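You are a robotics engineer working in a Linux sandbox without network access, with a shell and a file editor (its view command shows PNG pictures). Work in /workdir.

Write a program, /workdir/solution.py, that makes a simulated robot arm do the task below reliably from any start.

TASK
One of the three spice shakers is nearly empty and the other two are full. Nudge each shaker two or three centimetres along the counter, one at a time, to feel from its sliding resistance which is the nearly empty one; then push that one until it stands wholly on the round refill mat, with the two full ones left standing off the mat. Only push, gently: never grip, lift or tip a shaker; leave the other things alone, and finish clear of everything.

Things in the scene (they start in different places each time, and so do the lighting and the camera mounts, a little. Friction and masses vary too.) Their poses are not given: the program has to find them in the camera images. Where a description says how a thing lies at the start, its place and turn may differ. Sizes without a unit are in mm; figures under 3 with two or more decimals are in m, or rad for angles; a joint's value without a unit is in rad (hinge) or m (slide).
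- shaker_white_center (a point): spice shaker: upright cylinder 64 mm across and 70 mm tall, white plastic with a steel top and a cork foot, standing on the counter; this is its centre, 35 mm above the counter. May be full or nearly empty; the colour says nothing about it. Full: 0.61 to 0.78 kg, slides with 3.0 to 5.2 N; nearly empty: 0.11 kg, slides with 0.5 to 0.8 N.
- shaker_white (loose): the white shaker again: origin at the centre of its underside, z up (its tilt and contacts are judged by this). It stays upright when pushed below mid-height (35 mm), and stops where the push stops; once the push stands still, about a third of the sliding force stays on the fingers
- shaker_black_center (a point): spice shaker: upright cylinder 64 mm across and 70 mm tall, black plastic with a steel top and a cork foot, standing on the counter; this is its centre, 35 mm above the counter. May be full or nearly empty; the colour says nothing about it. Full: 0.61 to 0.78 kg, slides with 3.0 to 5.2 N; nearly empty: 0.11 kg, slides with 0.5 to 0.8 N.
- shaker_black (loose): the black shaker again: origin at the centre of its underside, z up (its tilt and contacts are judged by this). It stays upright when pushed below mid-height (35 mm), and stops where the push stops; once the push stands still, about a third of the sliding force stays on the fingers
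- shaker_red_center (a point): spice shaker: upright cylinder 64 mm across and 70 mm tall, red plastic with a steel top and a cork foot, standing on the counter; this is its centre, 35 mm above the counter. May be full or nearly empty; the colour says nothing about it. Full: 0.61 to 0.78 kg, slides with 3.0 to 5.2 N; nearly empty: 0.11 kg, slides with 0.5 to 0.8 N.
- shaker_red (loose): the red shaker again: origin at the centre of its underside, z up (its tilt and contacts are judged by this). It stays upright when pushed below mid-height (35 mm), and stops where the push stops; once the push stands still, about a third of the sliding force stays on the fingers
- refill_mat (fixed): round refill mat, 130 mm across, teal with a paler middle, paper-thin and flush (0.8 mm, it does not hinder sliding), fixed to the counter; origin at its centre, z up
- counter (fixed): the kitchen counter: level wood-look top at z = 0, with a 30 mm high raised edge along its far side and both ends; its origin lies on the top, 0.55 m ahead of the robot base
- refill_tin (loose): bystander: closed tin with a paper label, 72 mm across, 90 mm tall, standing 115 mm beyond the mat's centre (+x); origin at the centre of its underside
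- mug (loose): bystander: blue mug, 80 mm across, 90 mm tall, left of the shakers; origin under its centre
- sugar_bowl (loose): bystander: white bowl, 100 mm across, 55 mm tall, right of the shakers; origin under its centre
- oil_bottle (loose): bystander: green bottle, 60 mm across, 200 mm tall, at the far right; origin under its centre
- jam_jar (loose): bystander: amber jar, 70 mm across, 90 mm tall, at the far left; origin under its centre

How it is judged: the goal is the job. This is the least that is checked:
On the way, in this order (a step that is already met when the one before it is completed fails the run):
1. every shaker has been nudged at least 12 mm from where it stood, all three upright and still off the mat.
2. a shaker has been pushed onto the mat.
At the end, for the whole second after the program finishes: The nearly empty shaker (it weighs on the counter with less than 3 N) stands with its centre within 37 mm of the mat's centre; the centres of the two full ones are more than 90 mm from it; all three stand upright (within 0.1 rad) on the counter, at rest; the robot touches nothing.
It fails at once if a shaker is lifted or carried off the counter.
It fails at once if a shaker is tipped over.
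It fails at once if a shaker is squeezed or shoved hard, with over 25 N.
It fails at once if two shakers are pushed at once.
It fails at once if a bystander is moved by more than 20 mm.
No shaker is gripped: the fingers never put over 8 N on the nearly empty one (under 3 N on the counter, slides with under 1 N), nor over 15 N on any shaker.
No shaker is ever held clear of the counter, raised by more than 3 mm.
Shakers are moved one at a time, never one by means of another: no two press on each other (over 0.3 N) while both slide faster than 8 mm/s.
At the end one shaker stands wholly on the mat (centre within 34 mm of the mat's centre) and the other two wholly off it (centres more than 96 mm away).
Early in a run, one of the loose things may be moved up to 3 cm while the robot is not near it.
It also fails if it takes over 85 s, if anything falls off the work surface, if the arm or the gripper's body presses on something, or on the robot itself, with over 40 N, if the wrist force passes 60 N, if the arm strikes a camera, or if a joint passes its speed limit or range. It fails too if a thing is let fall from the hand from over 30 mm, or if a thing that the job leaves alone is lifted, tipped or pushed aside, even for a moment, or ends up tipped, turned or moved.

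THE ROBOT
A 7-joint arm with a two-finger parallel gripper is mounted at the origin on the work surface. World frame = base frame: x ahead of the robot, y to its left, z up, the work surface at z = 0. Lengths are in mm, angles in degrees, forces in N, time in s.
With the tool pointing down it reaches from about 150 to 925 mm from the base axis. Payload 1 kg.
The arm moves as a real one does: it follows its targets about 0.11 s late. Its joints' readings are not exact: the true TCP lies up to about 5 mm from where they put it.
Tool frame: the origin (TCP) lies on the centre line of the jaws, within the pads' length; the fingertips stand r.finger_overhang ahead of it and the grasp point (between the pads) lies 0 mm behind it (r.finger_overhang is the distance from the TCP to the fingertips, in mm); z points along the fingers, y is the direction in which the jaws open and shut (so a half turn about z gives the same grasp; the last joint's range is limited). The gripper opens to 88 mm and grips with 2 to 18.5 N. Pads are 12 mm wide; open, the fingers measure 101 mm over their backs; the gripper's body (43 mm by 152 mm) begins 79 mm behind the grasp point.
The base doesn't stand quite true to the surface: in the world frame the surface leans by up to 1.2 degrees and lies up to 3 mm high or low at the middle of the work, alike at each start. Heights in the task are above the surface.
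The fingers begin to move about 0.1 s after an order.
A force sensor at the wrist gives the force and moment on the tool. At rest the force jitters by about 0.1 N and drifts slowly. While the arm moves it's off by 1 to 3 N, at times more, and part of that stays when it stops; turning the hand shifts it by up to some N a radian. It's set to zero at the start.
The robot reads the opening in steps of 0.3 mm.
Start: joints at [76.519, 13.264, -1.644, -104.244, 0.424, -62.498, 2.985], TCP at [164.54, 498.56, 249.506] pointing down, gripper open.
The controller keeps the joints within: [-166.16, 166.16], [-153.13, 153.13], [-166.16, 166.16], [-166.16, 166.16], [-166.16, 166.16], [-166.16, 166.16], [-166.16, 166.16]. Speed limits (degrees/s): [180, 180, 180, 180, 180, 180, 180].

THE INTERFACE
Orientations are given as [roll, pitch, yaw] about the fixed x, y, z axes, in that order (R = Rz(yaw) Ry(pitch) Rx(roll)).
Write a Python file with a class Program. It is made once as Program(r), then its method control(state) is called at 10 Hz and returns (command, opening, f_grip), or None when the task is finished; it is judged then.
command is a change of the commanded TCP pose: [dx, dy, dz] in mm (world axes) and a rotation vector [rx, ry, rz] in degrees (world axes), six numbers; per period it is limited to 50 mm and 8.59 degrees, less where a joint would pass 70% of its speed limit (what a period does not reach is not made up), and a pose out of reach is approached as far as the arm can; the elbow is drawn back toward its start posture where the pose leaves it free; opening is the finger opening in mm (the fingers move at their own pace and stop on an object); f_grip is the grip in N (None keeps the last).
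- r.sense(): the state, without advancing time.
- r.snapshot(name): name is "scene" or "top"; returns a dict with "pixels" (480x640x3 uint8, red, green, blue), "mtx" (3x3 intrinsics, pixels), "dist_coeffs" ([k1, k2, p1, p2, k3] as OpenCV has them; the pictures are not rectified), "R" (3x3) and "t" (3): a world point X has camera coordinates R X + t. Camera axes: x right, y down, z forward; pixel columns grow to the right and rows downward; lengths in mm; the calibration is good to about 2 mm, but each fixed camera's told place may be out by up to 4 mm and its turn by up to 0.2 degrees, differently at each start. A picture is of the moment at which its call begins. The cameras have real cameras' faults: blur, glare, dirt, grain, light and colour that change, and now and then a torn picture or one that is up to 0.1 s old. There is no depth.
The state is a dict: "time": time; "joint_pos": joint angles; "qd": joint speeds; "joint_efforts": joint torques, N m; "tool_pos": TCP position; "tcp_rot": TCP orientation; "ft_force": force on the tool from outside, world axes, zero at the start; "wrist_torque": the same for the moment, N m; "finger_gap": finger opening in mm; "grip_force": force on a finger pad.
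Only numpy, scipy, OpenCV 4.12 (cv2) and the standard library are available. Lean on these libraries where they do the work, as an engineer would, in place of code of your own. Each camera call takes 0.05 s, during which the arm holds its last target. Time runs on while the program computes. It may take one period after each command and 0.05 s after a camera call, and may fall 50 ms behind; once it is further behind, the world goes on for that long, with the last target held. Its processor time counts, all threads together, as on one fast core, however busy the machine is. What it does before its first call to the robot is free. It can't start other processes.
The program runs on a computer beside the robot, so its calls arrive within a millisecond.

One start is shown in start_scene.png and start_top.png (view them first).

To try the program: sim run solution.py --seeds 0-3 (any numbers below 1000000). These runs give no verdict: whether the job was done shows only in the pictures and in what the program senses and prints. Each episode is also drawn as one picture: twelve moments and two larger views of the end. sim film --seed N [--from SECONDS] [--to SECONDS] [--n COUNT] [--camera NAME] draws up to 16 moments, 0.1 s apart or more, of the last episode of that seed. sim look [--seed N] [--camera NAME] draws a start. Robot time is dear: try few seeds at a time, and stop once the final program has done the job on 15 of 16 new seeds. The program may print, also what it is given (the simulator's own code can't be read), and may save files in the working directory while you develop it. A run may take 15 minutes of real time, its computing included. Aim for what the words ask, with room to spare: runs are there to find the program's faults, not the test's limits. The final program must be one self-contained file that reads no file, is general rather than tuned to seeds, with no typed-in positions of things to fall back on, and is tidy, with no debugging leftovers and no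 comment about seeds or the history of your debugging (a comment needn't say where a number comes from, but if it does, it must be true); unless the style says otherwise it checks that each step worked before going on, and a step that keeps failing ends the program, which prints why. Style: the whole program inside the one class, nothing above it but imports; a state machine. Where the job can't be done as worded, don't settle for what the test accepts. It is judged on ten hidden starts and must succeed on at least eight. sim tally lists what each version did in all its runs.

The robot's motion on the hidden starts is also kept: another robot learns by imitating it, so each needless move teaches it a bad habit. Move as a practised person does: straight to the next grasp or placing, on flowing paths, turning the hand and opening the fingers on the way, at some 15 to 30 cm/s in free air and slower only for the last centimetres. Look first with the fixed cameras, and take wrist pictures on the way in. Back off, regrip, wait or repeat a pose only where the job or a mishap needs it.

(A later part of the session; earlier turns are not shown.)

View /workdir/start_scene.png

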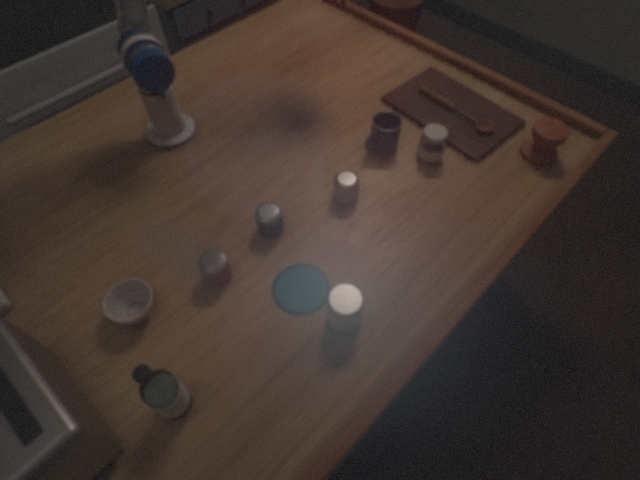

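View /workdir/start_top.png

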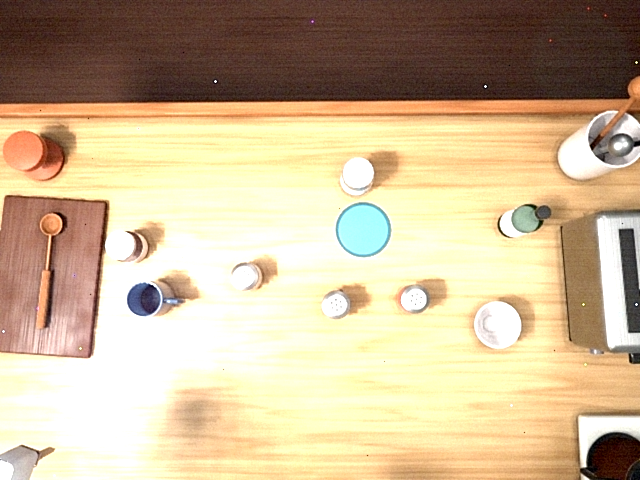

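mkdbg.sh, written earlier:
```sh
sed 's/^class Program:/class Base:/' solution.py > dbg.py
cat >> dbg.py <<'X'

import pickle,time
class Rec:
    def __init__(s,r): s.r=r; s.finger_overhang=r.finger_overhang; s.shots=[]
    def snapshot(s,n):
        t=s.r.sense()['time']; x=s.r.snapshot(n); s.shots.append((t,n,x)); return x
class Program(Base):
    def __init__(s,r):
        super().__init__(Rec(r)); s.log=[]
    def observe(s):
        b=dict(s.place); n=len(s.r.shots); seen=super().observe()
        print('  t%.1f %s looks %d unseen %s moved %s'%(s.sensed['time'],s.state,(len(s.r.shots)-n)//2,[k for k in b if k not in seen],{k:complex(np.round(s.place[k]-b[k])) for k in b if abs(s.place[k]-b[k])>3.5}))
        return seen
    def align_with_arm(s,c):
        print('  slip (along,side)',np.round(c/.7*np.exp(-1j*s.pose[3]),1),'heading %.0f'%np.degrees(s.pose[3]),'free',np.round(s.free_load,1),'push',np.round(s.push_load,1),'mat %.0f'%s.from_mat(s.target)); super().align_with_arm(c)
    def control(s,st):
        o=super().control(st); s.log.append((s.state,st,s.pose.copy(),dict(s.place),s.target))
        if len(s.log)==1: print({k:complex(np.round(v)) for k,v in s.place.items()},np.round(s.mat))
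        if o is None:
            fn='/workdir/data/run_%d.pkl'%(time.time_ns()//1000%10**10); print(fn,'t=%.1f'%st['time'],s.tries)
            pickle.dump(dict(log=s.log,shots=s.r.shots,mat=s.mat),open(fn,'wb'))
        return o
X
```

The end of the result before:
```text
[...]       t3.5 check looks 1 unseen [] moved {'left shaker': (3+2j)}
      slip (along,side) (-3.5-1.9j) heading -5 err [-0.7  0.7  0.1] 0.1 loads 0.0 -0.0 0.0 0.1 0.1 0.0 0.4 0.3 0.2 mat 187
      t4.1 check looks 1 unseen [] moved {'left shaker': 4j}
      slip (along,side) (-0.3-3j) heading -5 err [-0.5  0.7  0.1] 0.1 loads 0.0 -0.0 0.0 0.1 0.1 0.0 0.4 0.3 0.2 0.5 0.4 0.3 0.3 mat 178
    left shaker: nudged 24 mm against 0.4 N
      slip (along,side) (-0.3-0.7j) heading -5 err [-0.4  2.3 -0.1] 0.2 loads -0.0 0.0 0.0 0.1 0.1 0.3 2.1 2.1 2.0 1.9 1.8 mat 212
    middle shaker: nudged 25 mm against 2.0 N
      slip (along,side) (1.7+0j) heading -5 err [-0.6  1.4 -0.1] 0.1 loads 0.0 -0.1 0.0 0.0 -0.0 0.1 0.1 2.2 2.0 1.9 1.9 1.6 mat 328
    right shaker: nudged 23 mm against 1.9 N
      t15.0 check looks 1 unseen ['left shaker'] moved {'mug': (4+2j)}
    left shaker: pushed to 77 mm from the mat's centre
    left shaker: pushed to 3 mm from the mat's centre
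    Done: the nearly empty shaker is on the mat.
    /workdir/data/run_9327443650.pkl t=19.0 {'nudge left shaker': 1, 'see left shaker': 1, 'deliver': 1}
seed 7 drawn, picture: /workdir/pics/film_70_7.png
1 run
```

```bash
cd /workdir; sim run solution.py --seeds 1000-1007
```

```text
seed 1000: ran (15.73 s, 0.23 s of it while the program computed)
  peaks (forces smoothed over 0.04 s; joint_speed as a share of its limit): {'wrist_N': 3.6, 'joint_speed': 0.63}
  printed:
    left shaker: nudged 24 mm against 1.9 N
    middle shaker: nudged 27 mm against 1.9 N
    right shaker: nudged 27 mm against 0.4 N
    right shaker: pushed to 3 mm from the mat's centre
    Done: the nearly empty shaker is on the mat.
seed 1001: ran (14.67 s, 0.07 s of it while the program computed)
  peaks (forces smoothed over 0.04 s; joint_speed as a share of its limit): {'wrist_N': 3.95, 'joint_speed': 0.61}
  printed:
    left shaker: nudged 24 mm against 1.8 N
    middle shaker: nudged 26 mm against 1.9 N
    right shaker: nudged 27 mm against 0.3 N
    right shaker: pushed to 4 mm from the mat's centre
    Done: the nearly empty shaker is on the mat.
seed 1002: ran (15.47 s, 0.17 s of it while the program computed)
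  peaks (forces smoothed over 0.04 s; joint_speed as a share of its limit): {'wrist_N': 3.33, 'joint_speed': 0.65}
  printed:
    left shaker: nudged 23 mm against 1.7 N
    middle shaker: nudged 28 mm against 1.7 N
    right shaker: nudged 25 mm against 0.4 N
    right shaker: pushed to 3 mm from the mat's centre
    Done: the nearly empty shaker is on the mat.
seed 1003: ran (15.07 s, 0.07 s of it while the program computed)
  peaks (forces smoothed over 0.04 s; joint_speed as a share of its limit): {'wrist_N': 4.21, 'joint_speed': 0.64}
  printed:
    left shaker: nudged 27 mm against 2.0 N
    middle shaker: nudged 24 mm against 1.7 N
    right shaker: nudged 30 mm against 0.3 N
    right shaker: pushed to 4 mm from the mat's centre
    Done: the nearly empty shaker is on the mat.
seed 1004: ran (18.67 s, 0.17 s of it while the program computed)
  peaks (forces smoothed over 0.04 s; joint_speed as a share of its limit): {'wrist_N': 4.96, 'joint_speed': 0.6}
  printed:
    left shaker: nudged 27 mm against 0.3 N
    middle shaker: nudged 26 mm against 2.1 N
    right shaker: nudged 26 mm against 2.3 N
    left shaker: pushed to 3 mm from the mat's centre
    Done: the nearly empty shaker is on the mat.
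seed 1005: ran (17.52 s, 0.12 s of it while the program computed)
  peaks (forces smoothed over 0.04 s; joint_speed as a share of its limit): {'wrist_N': 4.33, 'joint_speed': 0.5}
  printed:
    left shaker: nudged 23 mm against 0.4 N
    middle shaker: nudged 27 mm against 2.4 N
    right shaker: nudged 29 mm against 2.0 N
    left shaker: pushed to 3 mm from the mat's centre
    Done: the nearly empty shaker is on the mat.
seed 1006: ran (16.69 s, 0.19 s of it while the program computed)
  peaks (forces smoothed over 0.04 s; joint_speed as a share of its limit): {'wrist_N': 4.51, 'joint_speed': 0.69}
  printed:
    left shaker: nudged 26 mm against 2.1 N
    middle shaker: nudged 29 mm against 2.1 N
    right shaker: nudged 27 mm against 0.4 N
    right shaker: pushed to 4 mm from the mat's centre
    Done: the nearly empty shaker is on the mat.
seed 1007: ran (17.94 s, 0.14 s of it while the program computed)
  peaks (forces smoothed over 0.04 s; joint_speed as a share of its limit): {'wrist_N': 4.8, 'joint_speed': 0.55}
  printed:
    left shaker: nudged 27 mm against 0.3 N
    middle shaker: nudged 25 mm against 2.4 N
    right shaker: nudged 28 mm against 2.2 N
    left shaker: pushed to 5 mm from the mat's centre
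    Done: the nearly empty shaker is on the mat.
seed 1000 drawn, picture: /workdir/pics/film_78_1000.png
seed 1001 drawn, picture: /workdir/pics/film_78_1001.png
seed 1002 drawn, picture: /workdir/pics/film_78_1002.png
seed 1003 drawn, picture: /workdir/pics/film_78_1003.png
seed 1004 drawn, picture: /workdir/pics/film_78_1004.png
seed 1005 drawn, picture: /workdir/pics/film_78_1005.png
seed 1006 drawn, picture: /workdir/pics/film_78_1006.png
seed 1007 drawn, picture: /workdir/pics/film_78_1007.png
8 run
```

```bash
cd /workdir; sim run solution.py --seeds 1008-1015 | grep -v drawn; python3 - <<'E'
import cv2,glob,numpy as np
ims=[]
for sd in range(1000,1016):
    f=sorted(glob.glob(f'/workdir/pics/film_*_{sd}.png'))[-1]; im=cv2.imread(f)
    c=im[675:,:600][90:370,60:540].copy(); cv2.putText(c,str(sd),(5,272),0,.7,(0,255,255),2); ims.append(c)
cv2.imwrite('/workdir/pics/ends.png',np.vstack([np.hstack(ims[i:i+4]) for i in range(0,16,4)]))
E
sim film --seed 1004 --from 6.0 --to 7.5 --n 8
```

View /workdir/pics/ends.png

```text
seed 1008: ran (16.8 s, 0.1 s of it while the program computed)
  peaks (forces smoothed over 0.04 s; joint_speed as a share of its limit): {'wrist_N': 3.15, 'joint_speed': 0.46}
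  printed:
    left shaker: nudged 26 mm against 1.6 N
    middle shaker: nudged 29 mm against 0.3 N
    right shaker: nudged 26 mm against 1.8 N
    middle shaker: pushed to 4 mm from the mat's centre
    Done: the nearly empty shaker is on the mat.
seed 1009: ran (15.12 s, 0.12 s of it while the program computed)
  peaks (forces smoothed over 0.04 s; joint_speed as a share of its limit): {'wrist_N': 3.64, 'joint_speed': 0.63}
  printed:
    left shaker: nudged 28 mm against 1.9 N
    middle shaker: nudged 26 mm against 2.0 N
    right shaker: nudged 26 mm against 0.4 N
    right shaker: pushed to 3 mm from the mat's centre
    Done: the nearly empty shaker is on the mat.
seed 1010: ran (15.44 s, 0.24 s of it while the program computed)
  peaks (forces smoothed over 0.04 s; joint_speed as a share of its limit): {'wrist_N': 5.71, 'joint_speed': 0.67}
  printed:
    left shaker: nudged 23 mm against 2.1 N
    middle shaker: nudged 24 mm against 2.6 N
    right shaker: nudged 26 mm against 0.3 N
    right shaker: pushed to 4 mm from the mat's centre
    Done: the nearly empty shaker is on the mat.
seed 1011: ran (16.14 s, 0.14 s of it while the program computed)
  peaks (forces smoothed over 0.04 s; joint_speed as a share of its limit): {'wrist_N': 4.65, 'joint_speed': 0.45}
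  printed:
    left shaker: nudged 27 mm against 2.0 N
    middle shaker: nudged 29 mm against 0.3 N
    right shaker: nudged 26 mm against 1.9 N
    middle shaker: pushed to 3 mm from the mat's centre
    Done: the nearly empty shaker is on the mat.
seed 1012: ran (17.2 s, 0.1 s of it while the program computed)
  peaks (forces smoothed over 0.04 s; joint_speed as a share of its limit): {'wrist_N': 3.91, 'joint_speed': 0.62}
  printed:
    left shaker: nudged 25 mm against 0.3 N
    middle shaker: nudged 28 mm against 2.2 N
    right shaker: nudged 24 mm against 2.1 N
    left shaker: pushed to 2 mm from the mat's centre
    Done: the nearly empty shaker is on the mat.
seed 1013: ran (14.97 s, 0.17 s of it while the program computed)
  peaks (forces smoothed over 0.04 s; joint_speed as a share of its limit): {'wrist_N': 2.91, 'joint_speed': 0.64}
  printed:
    left shaker: nudged 21 mm against 1.8 N
    middle shaker: nudged 27 mm against 1.9 N
    right shaker: nudged 27 mm against 0.3 N
    right shaker: pushed to 2 mm from the mat's centre
    Done: the nearly empty shaker is on the mat.
seed 1014: ran (16.44 s, 0.14 s of it while the program computed)
  peaks (forces smoothed over 0.04 s; joint_speed as a share of its limit): {'wrist_N': 3.19, 'joint_speed': 0.45}
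  printed:
    left shaker: nudged 30 mm against 0.3 N
    middle shaker: nudged 27 mm against 1.8 N
    right shaker: nudged 23 mm against 2.2 N
    left shaker: pushed to 2 mm from the mat's centre
    Done: the nearly empty shaker is on the mat.
seed 1015: ran (15.32 s, 0.12 s of it while the program computed)
  peaks (forces smoothed over 0.04 s; joint_speed as a share of its limit): {'wrist_N': 3.57, 'joint_speed': 0.64}
  printed:
    left shaker: nudged 24 mm against 1.8 N
    middle shaker: nudged 25 mm against 1.8 N
    right shaker: nudged 27 mm against 0.2 N
    right shaker: pushed to 2 mm from the mat's centre
    Done: the nearly empty shaker is on the mat.
8 run
picture: /workdir/pics/part_0_1004.png
```

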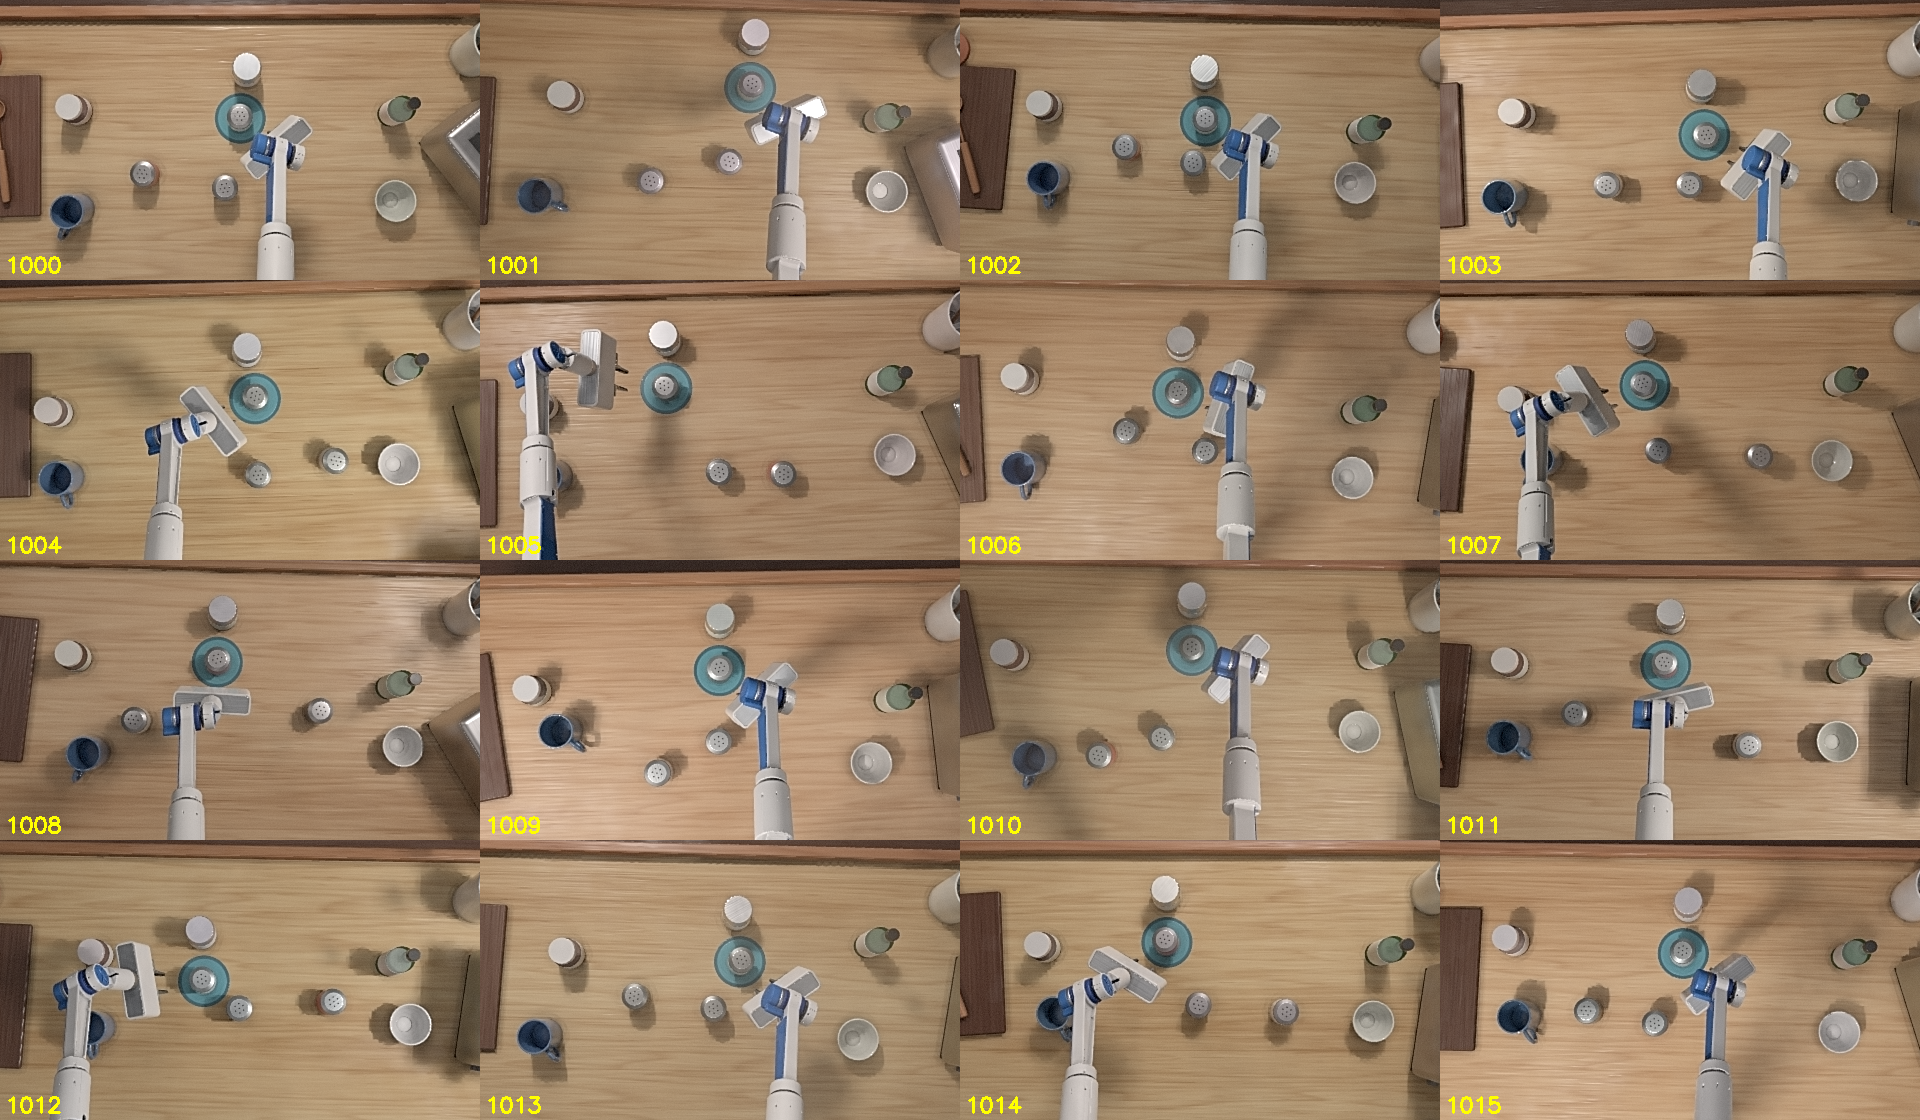

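View /workdir/pics/part_0_1004.png

```bash
cd /workdir; cp $(ls pics/film_*_1012.png | tail -1) pics/last.png; mkdir -p dev; mv cap.py exp1.py dbg.py inj*.py mock.py off.py vis.py j.py sc.py tr.py rect.py mont.py mkdbg.sh base_dbg.txt *.log dev/; sim tally solution.py
```

View /workdir/pics/last.png

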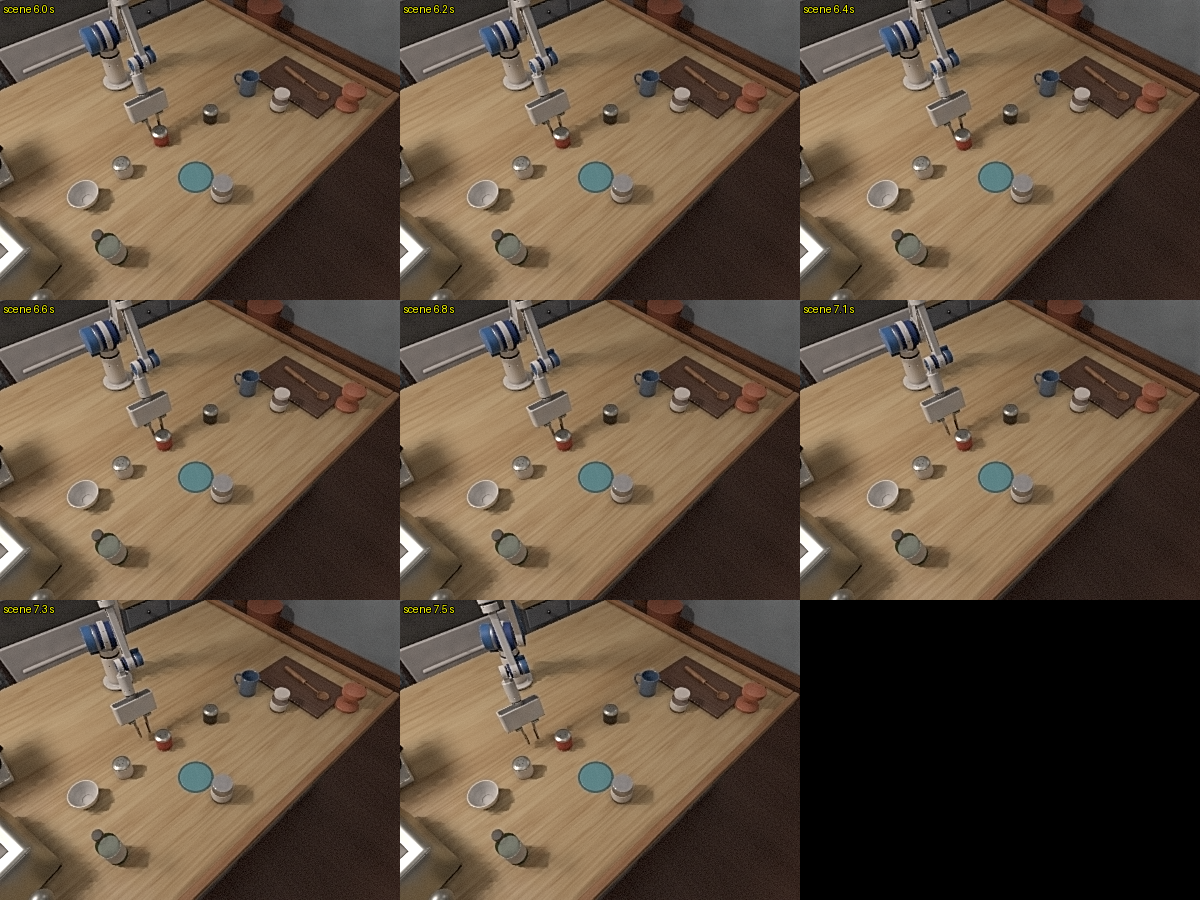

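```text
version 1, cap.py: 40 runs, on seeds 0-11,20-47; peak wrist force 0 N, highest fall 0 mm, largest shift of a thing to be left alone 0 mm
version 2, exp1.py: 1 runs, on seeds 4; peak wrist force 15 N, highest fall 0 mm, largest shift of a thing to be left alone 24 mm
version 3, dbg.py: 3 runs, on seeds 0,4-5; peak wrist force 4 N, highest fall 0 mm, largest shift of a thing to be left alone 264 mm
version 4, dbg.py: 6 runs, on seeds 1-3,8-9,11; peak wrist force 5 N, highest fall 0 mm, largest shift of a thing to be left alone 406 mm
version 5, dbg.py: 6 runs, on seeds 1,6-8,10,12; peak wrist force 0 N, highest fall 0 mm, largest shift of a thing to be left alone 0 mm
version 6, dbg.py: 6 runs, on seeds 1,6-8,10,12; peak wrist force 4 N, highest fall 0 mm, largest shift of a thing to be left alone 405 mm
version 7, dbg.py: 4 runs, on seeds 25,33,46-47; peak wrist force 4 N, highest fall 0 mm, largest shift of a thing to be left alone 466 mm
version 8, inj1.py: 2 runs, on seeds 6,20; peak wrist force 4 N, highest fall 0 mm, largest shift of a thing to be left alone 246 mm
version 9, inj2.py: 1 runs, on seeds 7; peak wrist force 3 N, highest fall 0 mm, largest shift of a thing to be left alone 194 mm
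version 10, inj3.py: 1 runs, on seeds 7; peak wrist force 3 N, highest fall 0 mm, largest shift of a thing to be left alone 195 mm
version 11, solution.py as it stands: 16 runs, on seeds 1000-1015; peak wrist force 6 N, highest fall 0 mm, largest shift of a thing to be left alone 308 mm
```

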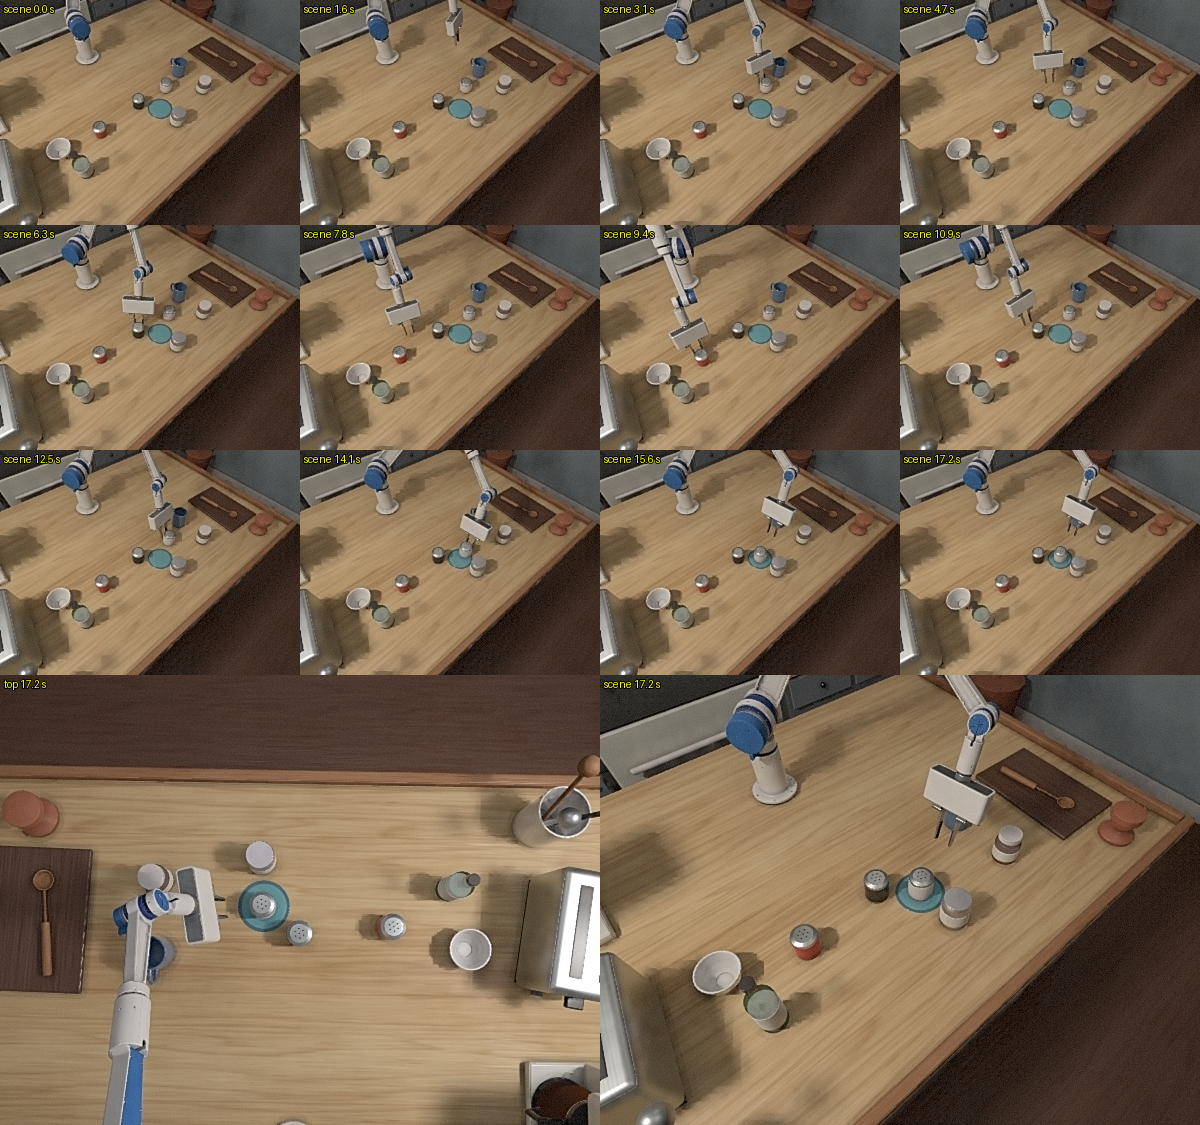

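```bash
cd /workdir; python3 - <<'E'
import cv2,glob,numpy as np
ims=[]
for sd in range(1000,1016):
    im=cv2.imread(sorted(glob.glob(f'/workdir/pics/film_*_{sd}.png'))[-1])
    a,b=im[:225,:300].astype('f4'),im[450:675,900:1200].astype('f4')
    d=np.abs(cv2.GaussianBlur(a,(0,0),.8)-cv2.GaussianBlur(b,(0,0),.8)).max(2)
    o=a*.6; o[d>14]=(0,255,255)
    o=cv2.resize(o[20:215].astype('u1'),None,fx=1.6,fy=1.6); cv2.putText(o,str(sd),(5,305),0,.7,(255,255,255),2); ims.append(o)
cv2.imwrite('/workdir/pics/diff.png',np.vstack([np.hstack(ims[i:i+4]) for i in range(0,16,4)]))
E
```

View /workdir/pics/diff.png

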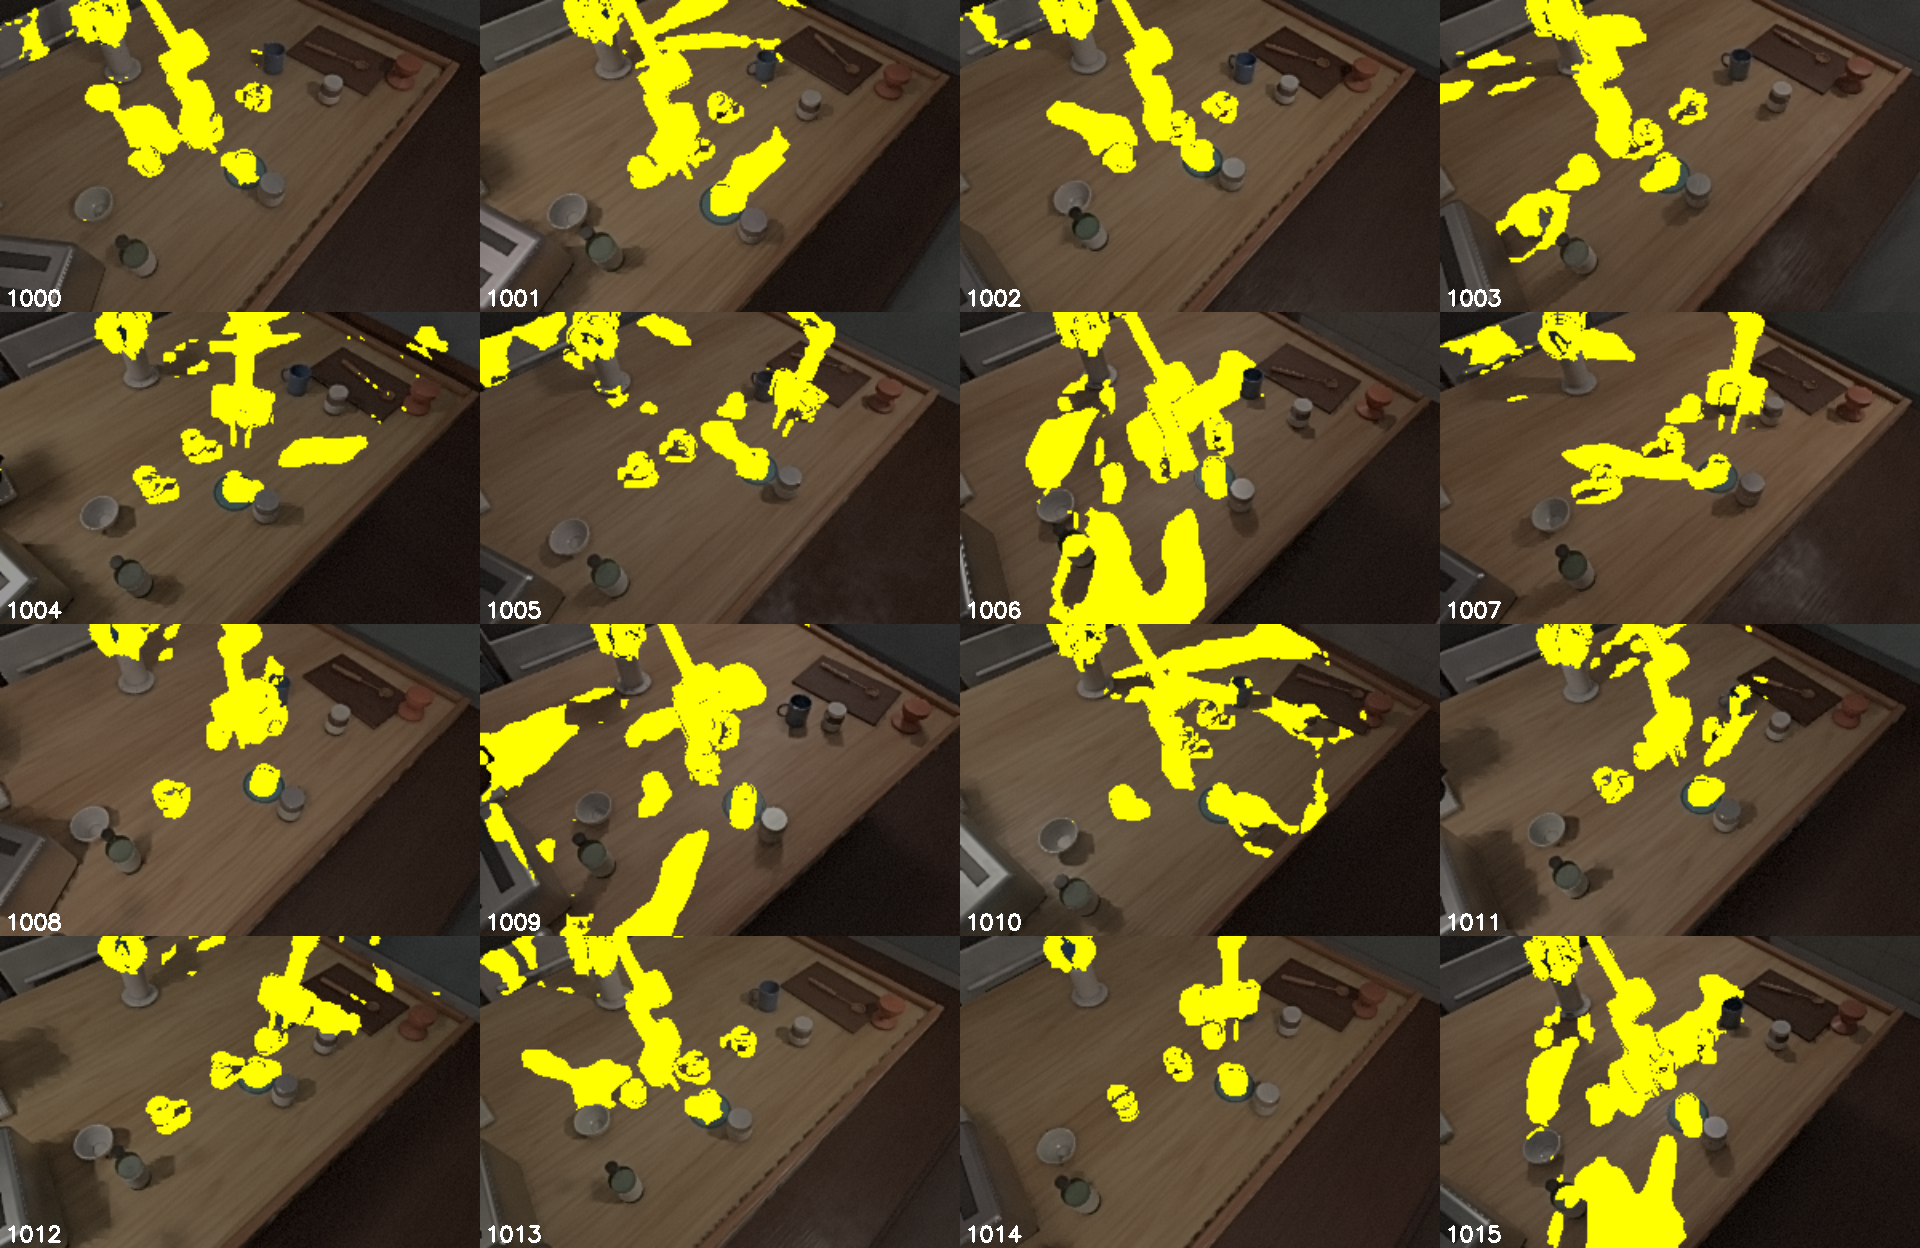

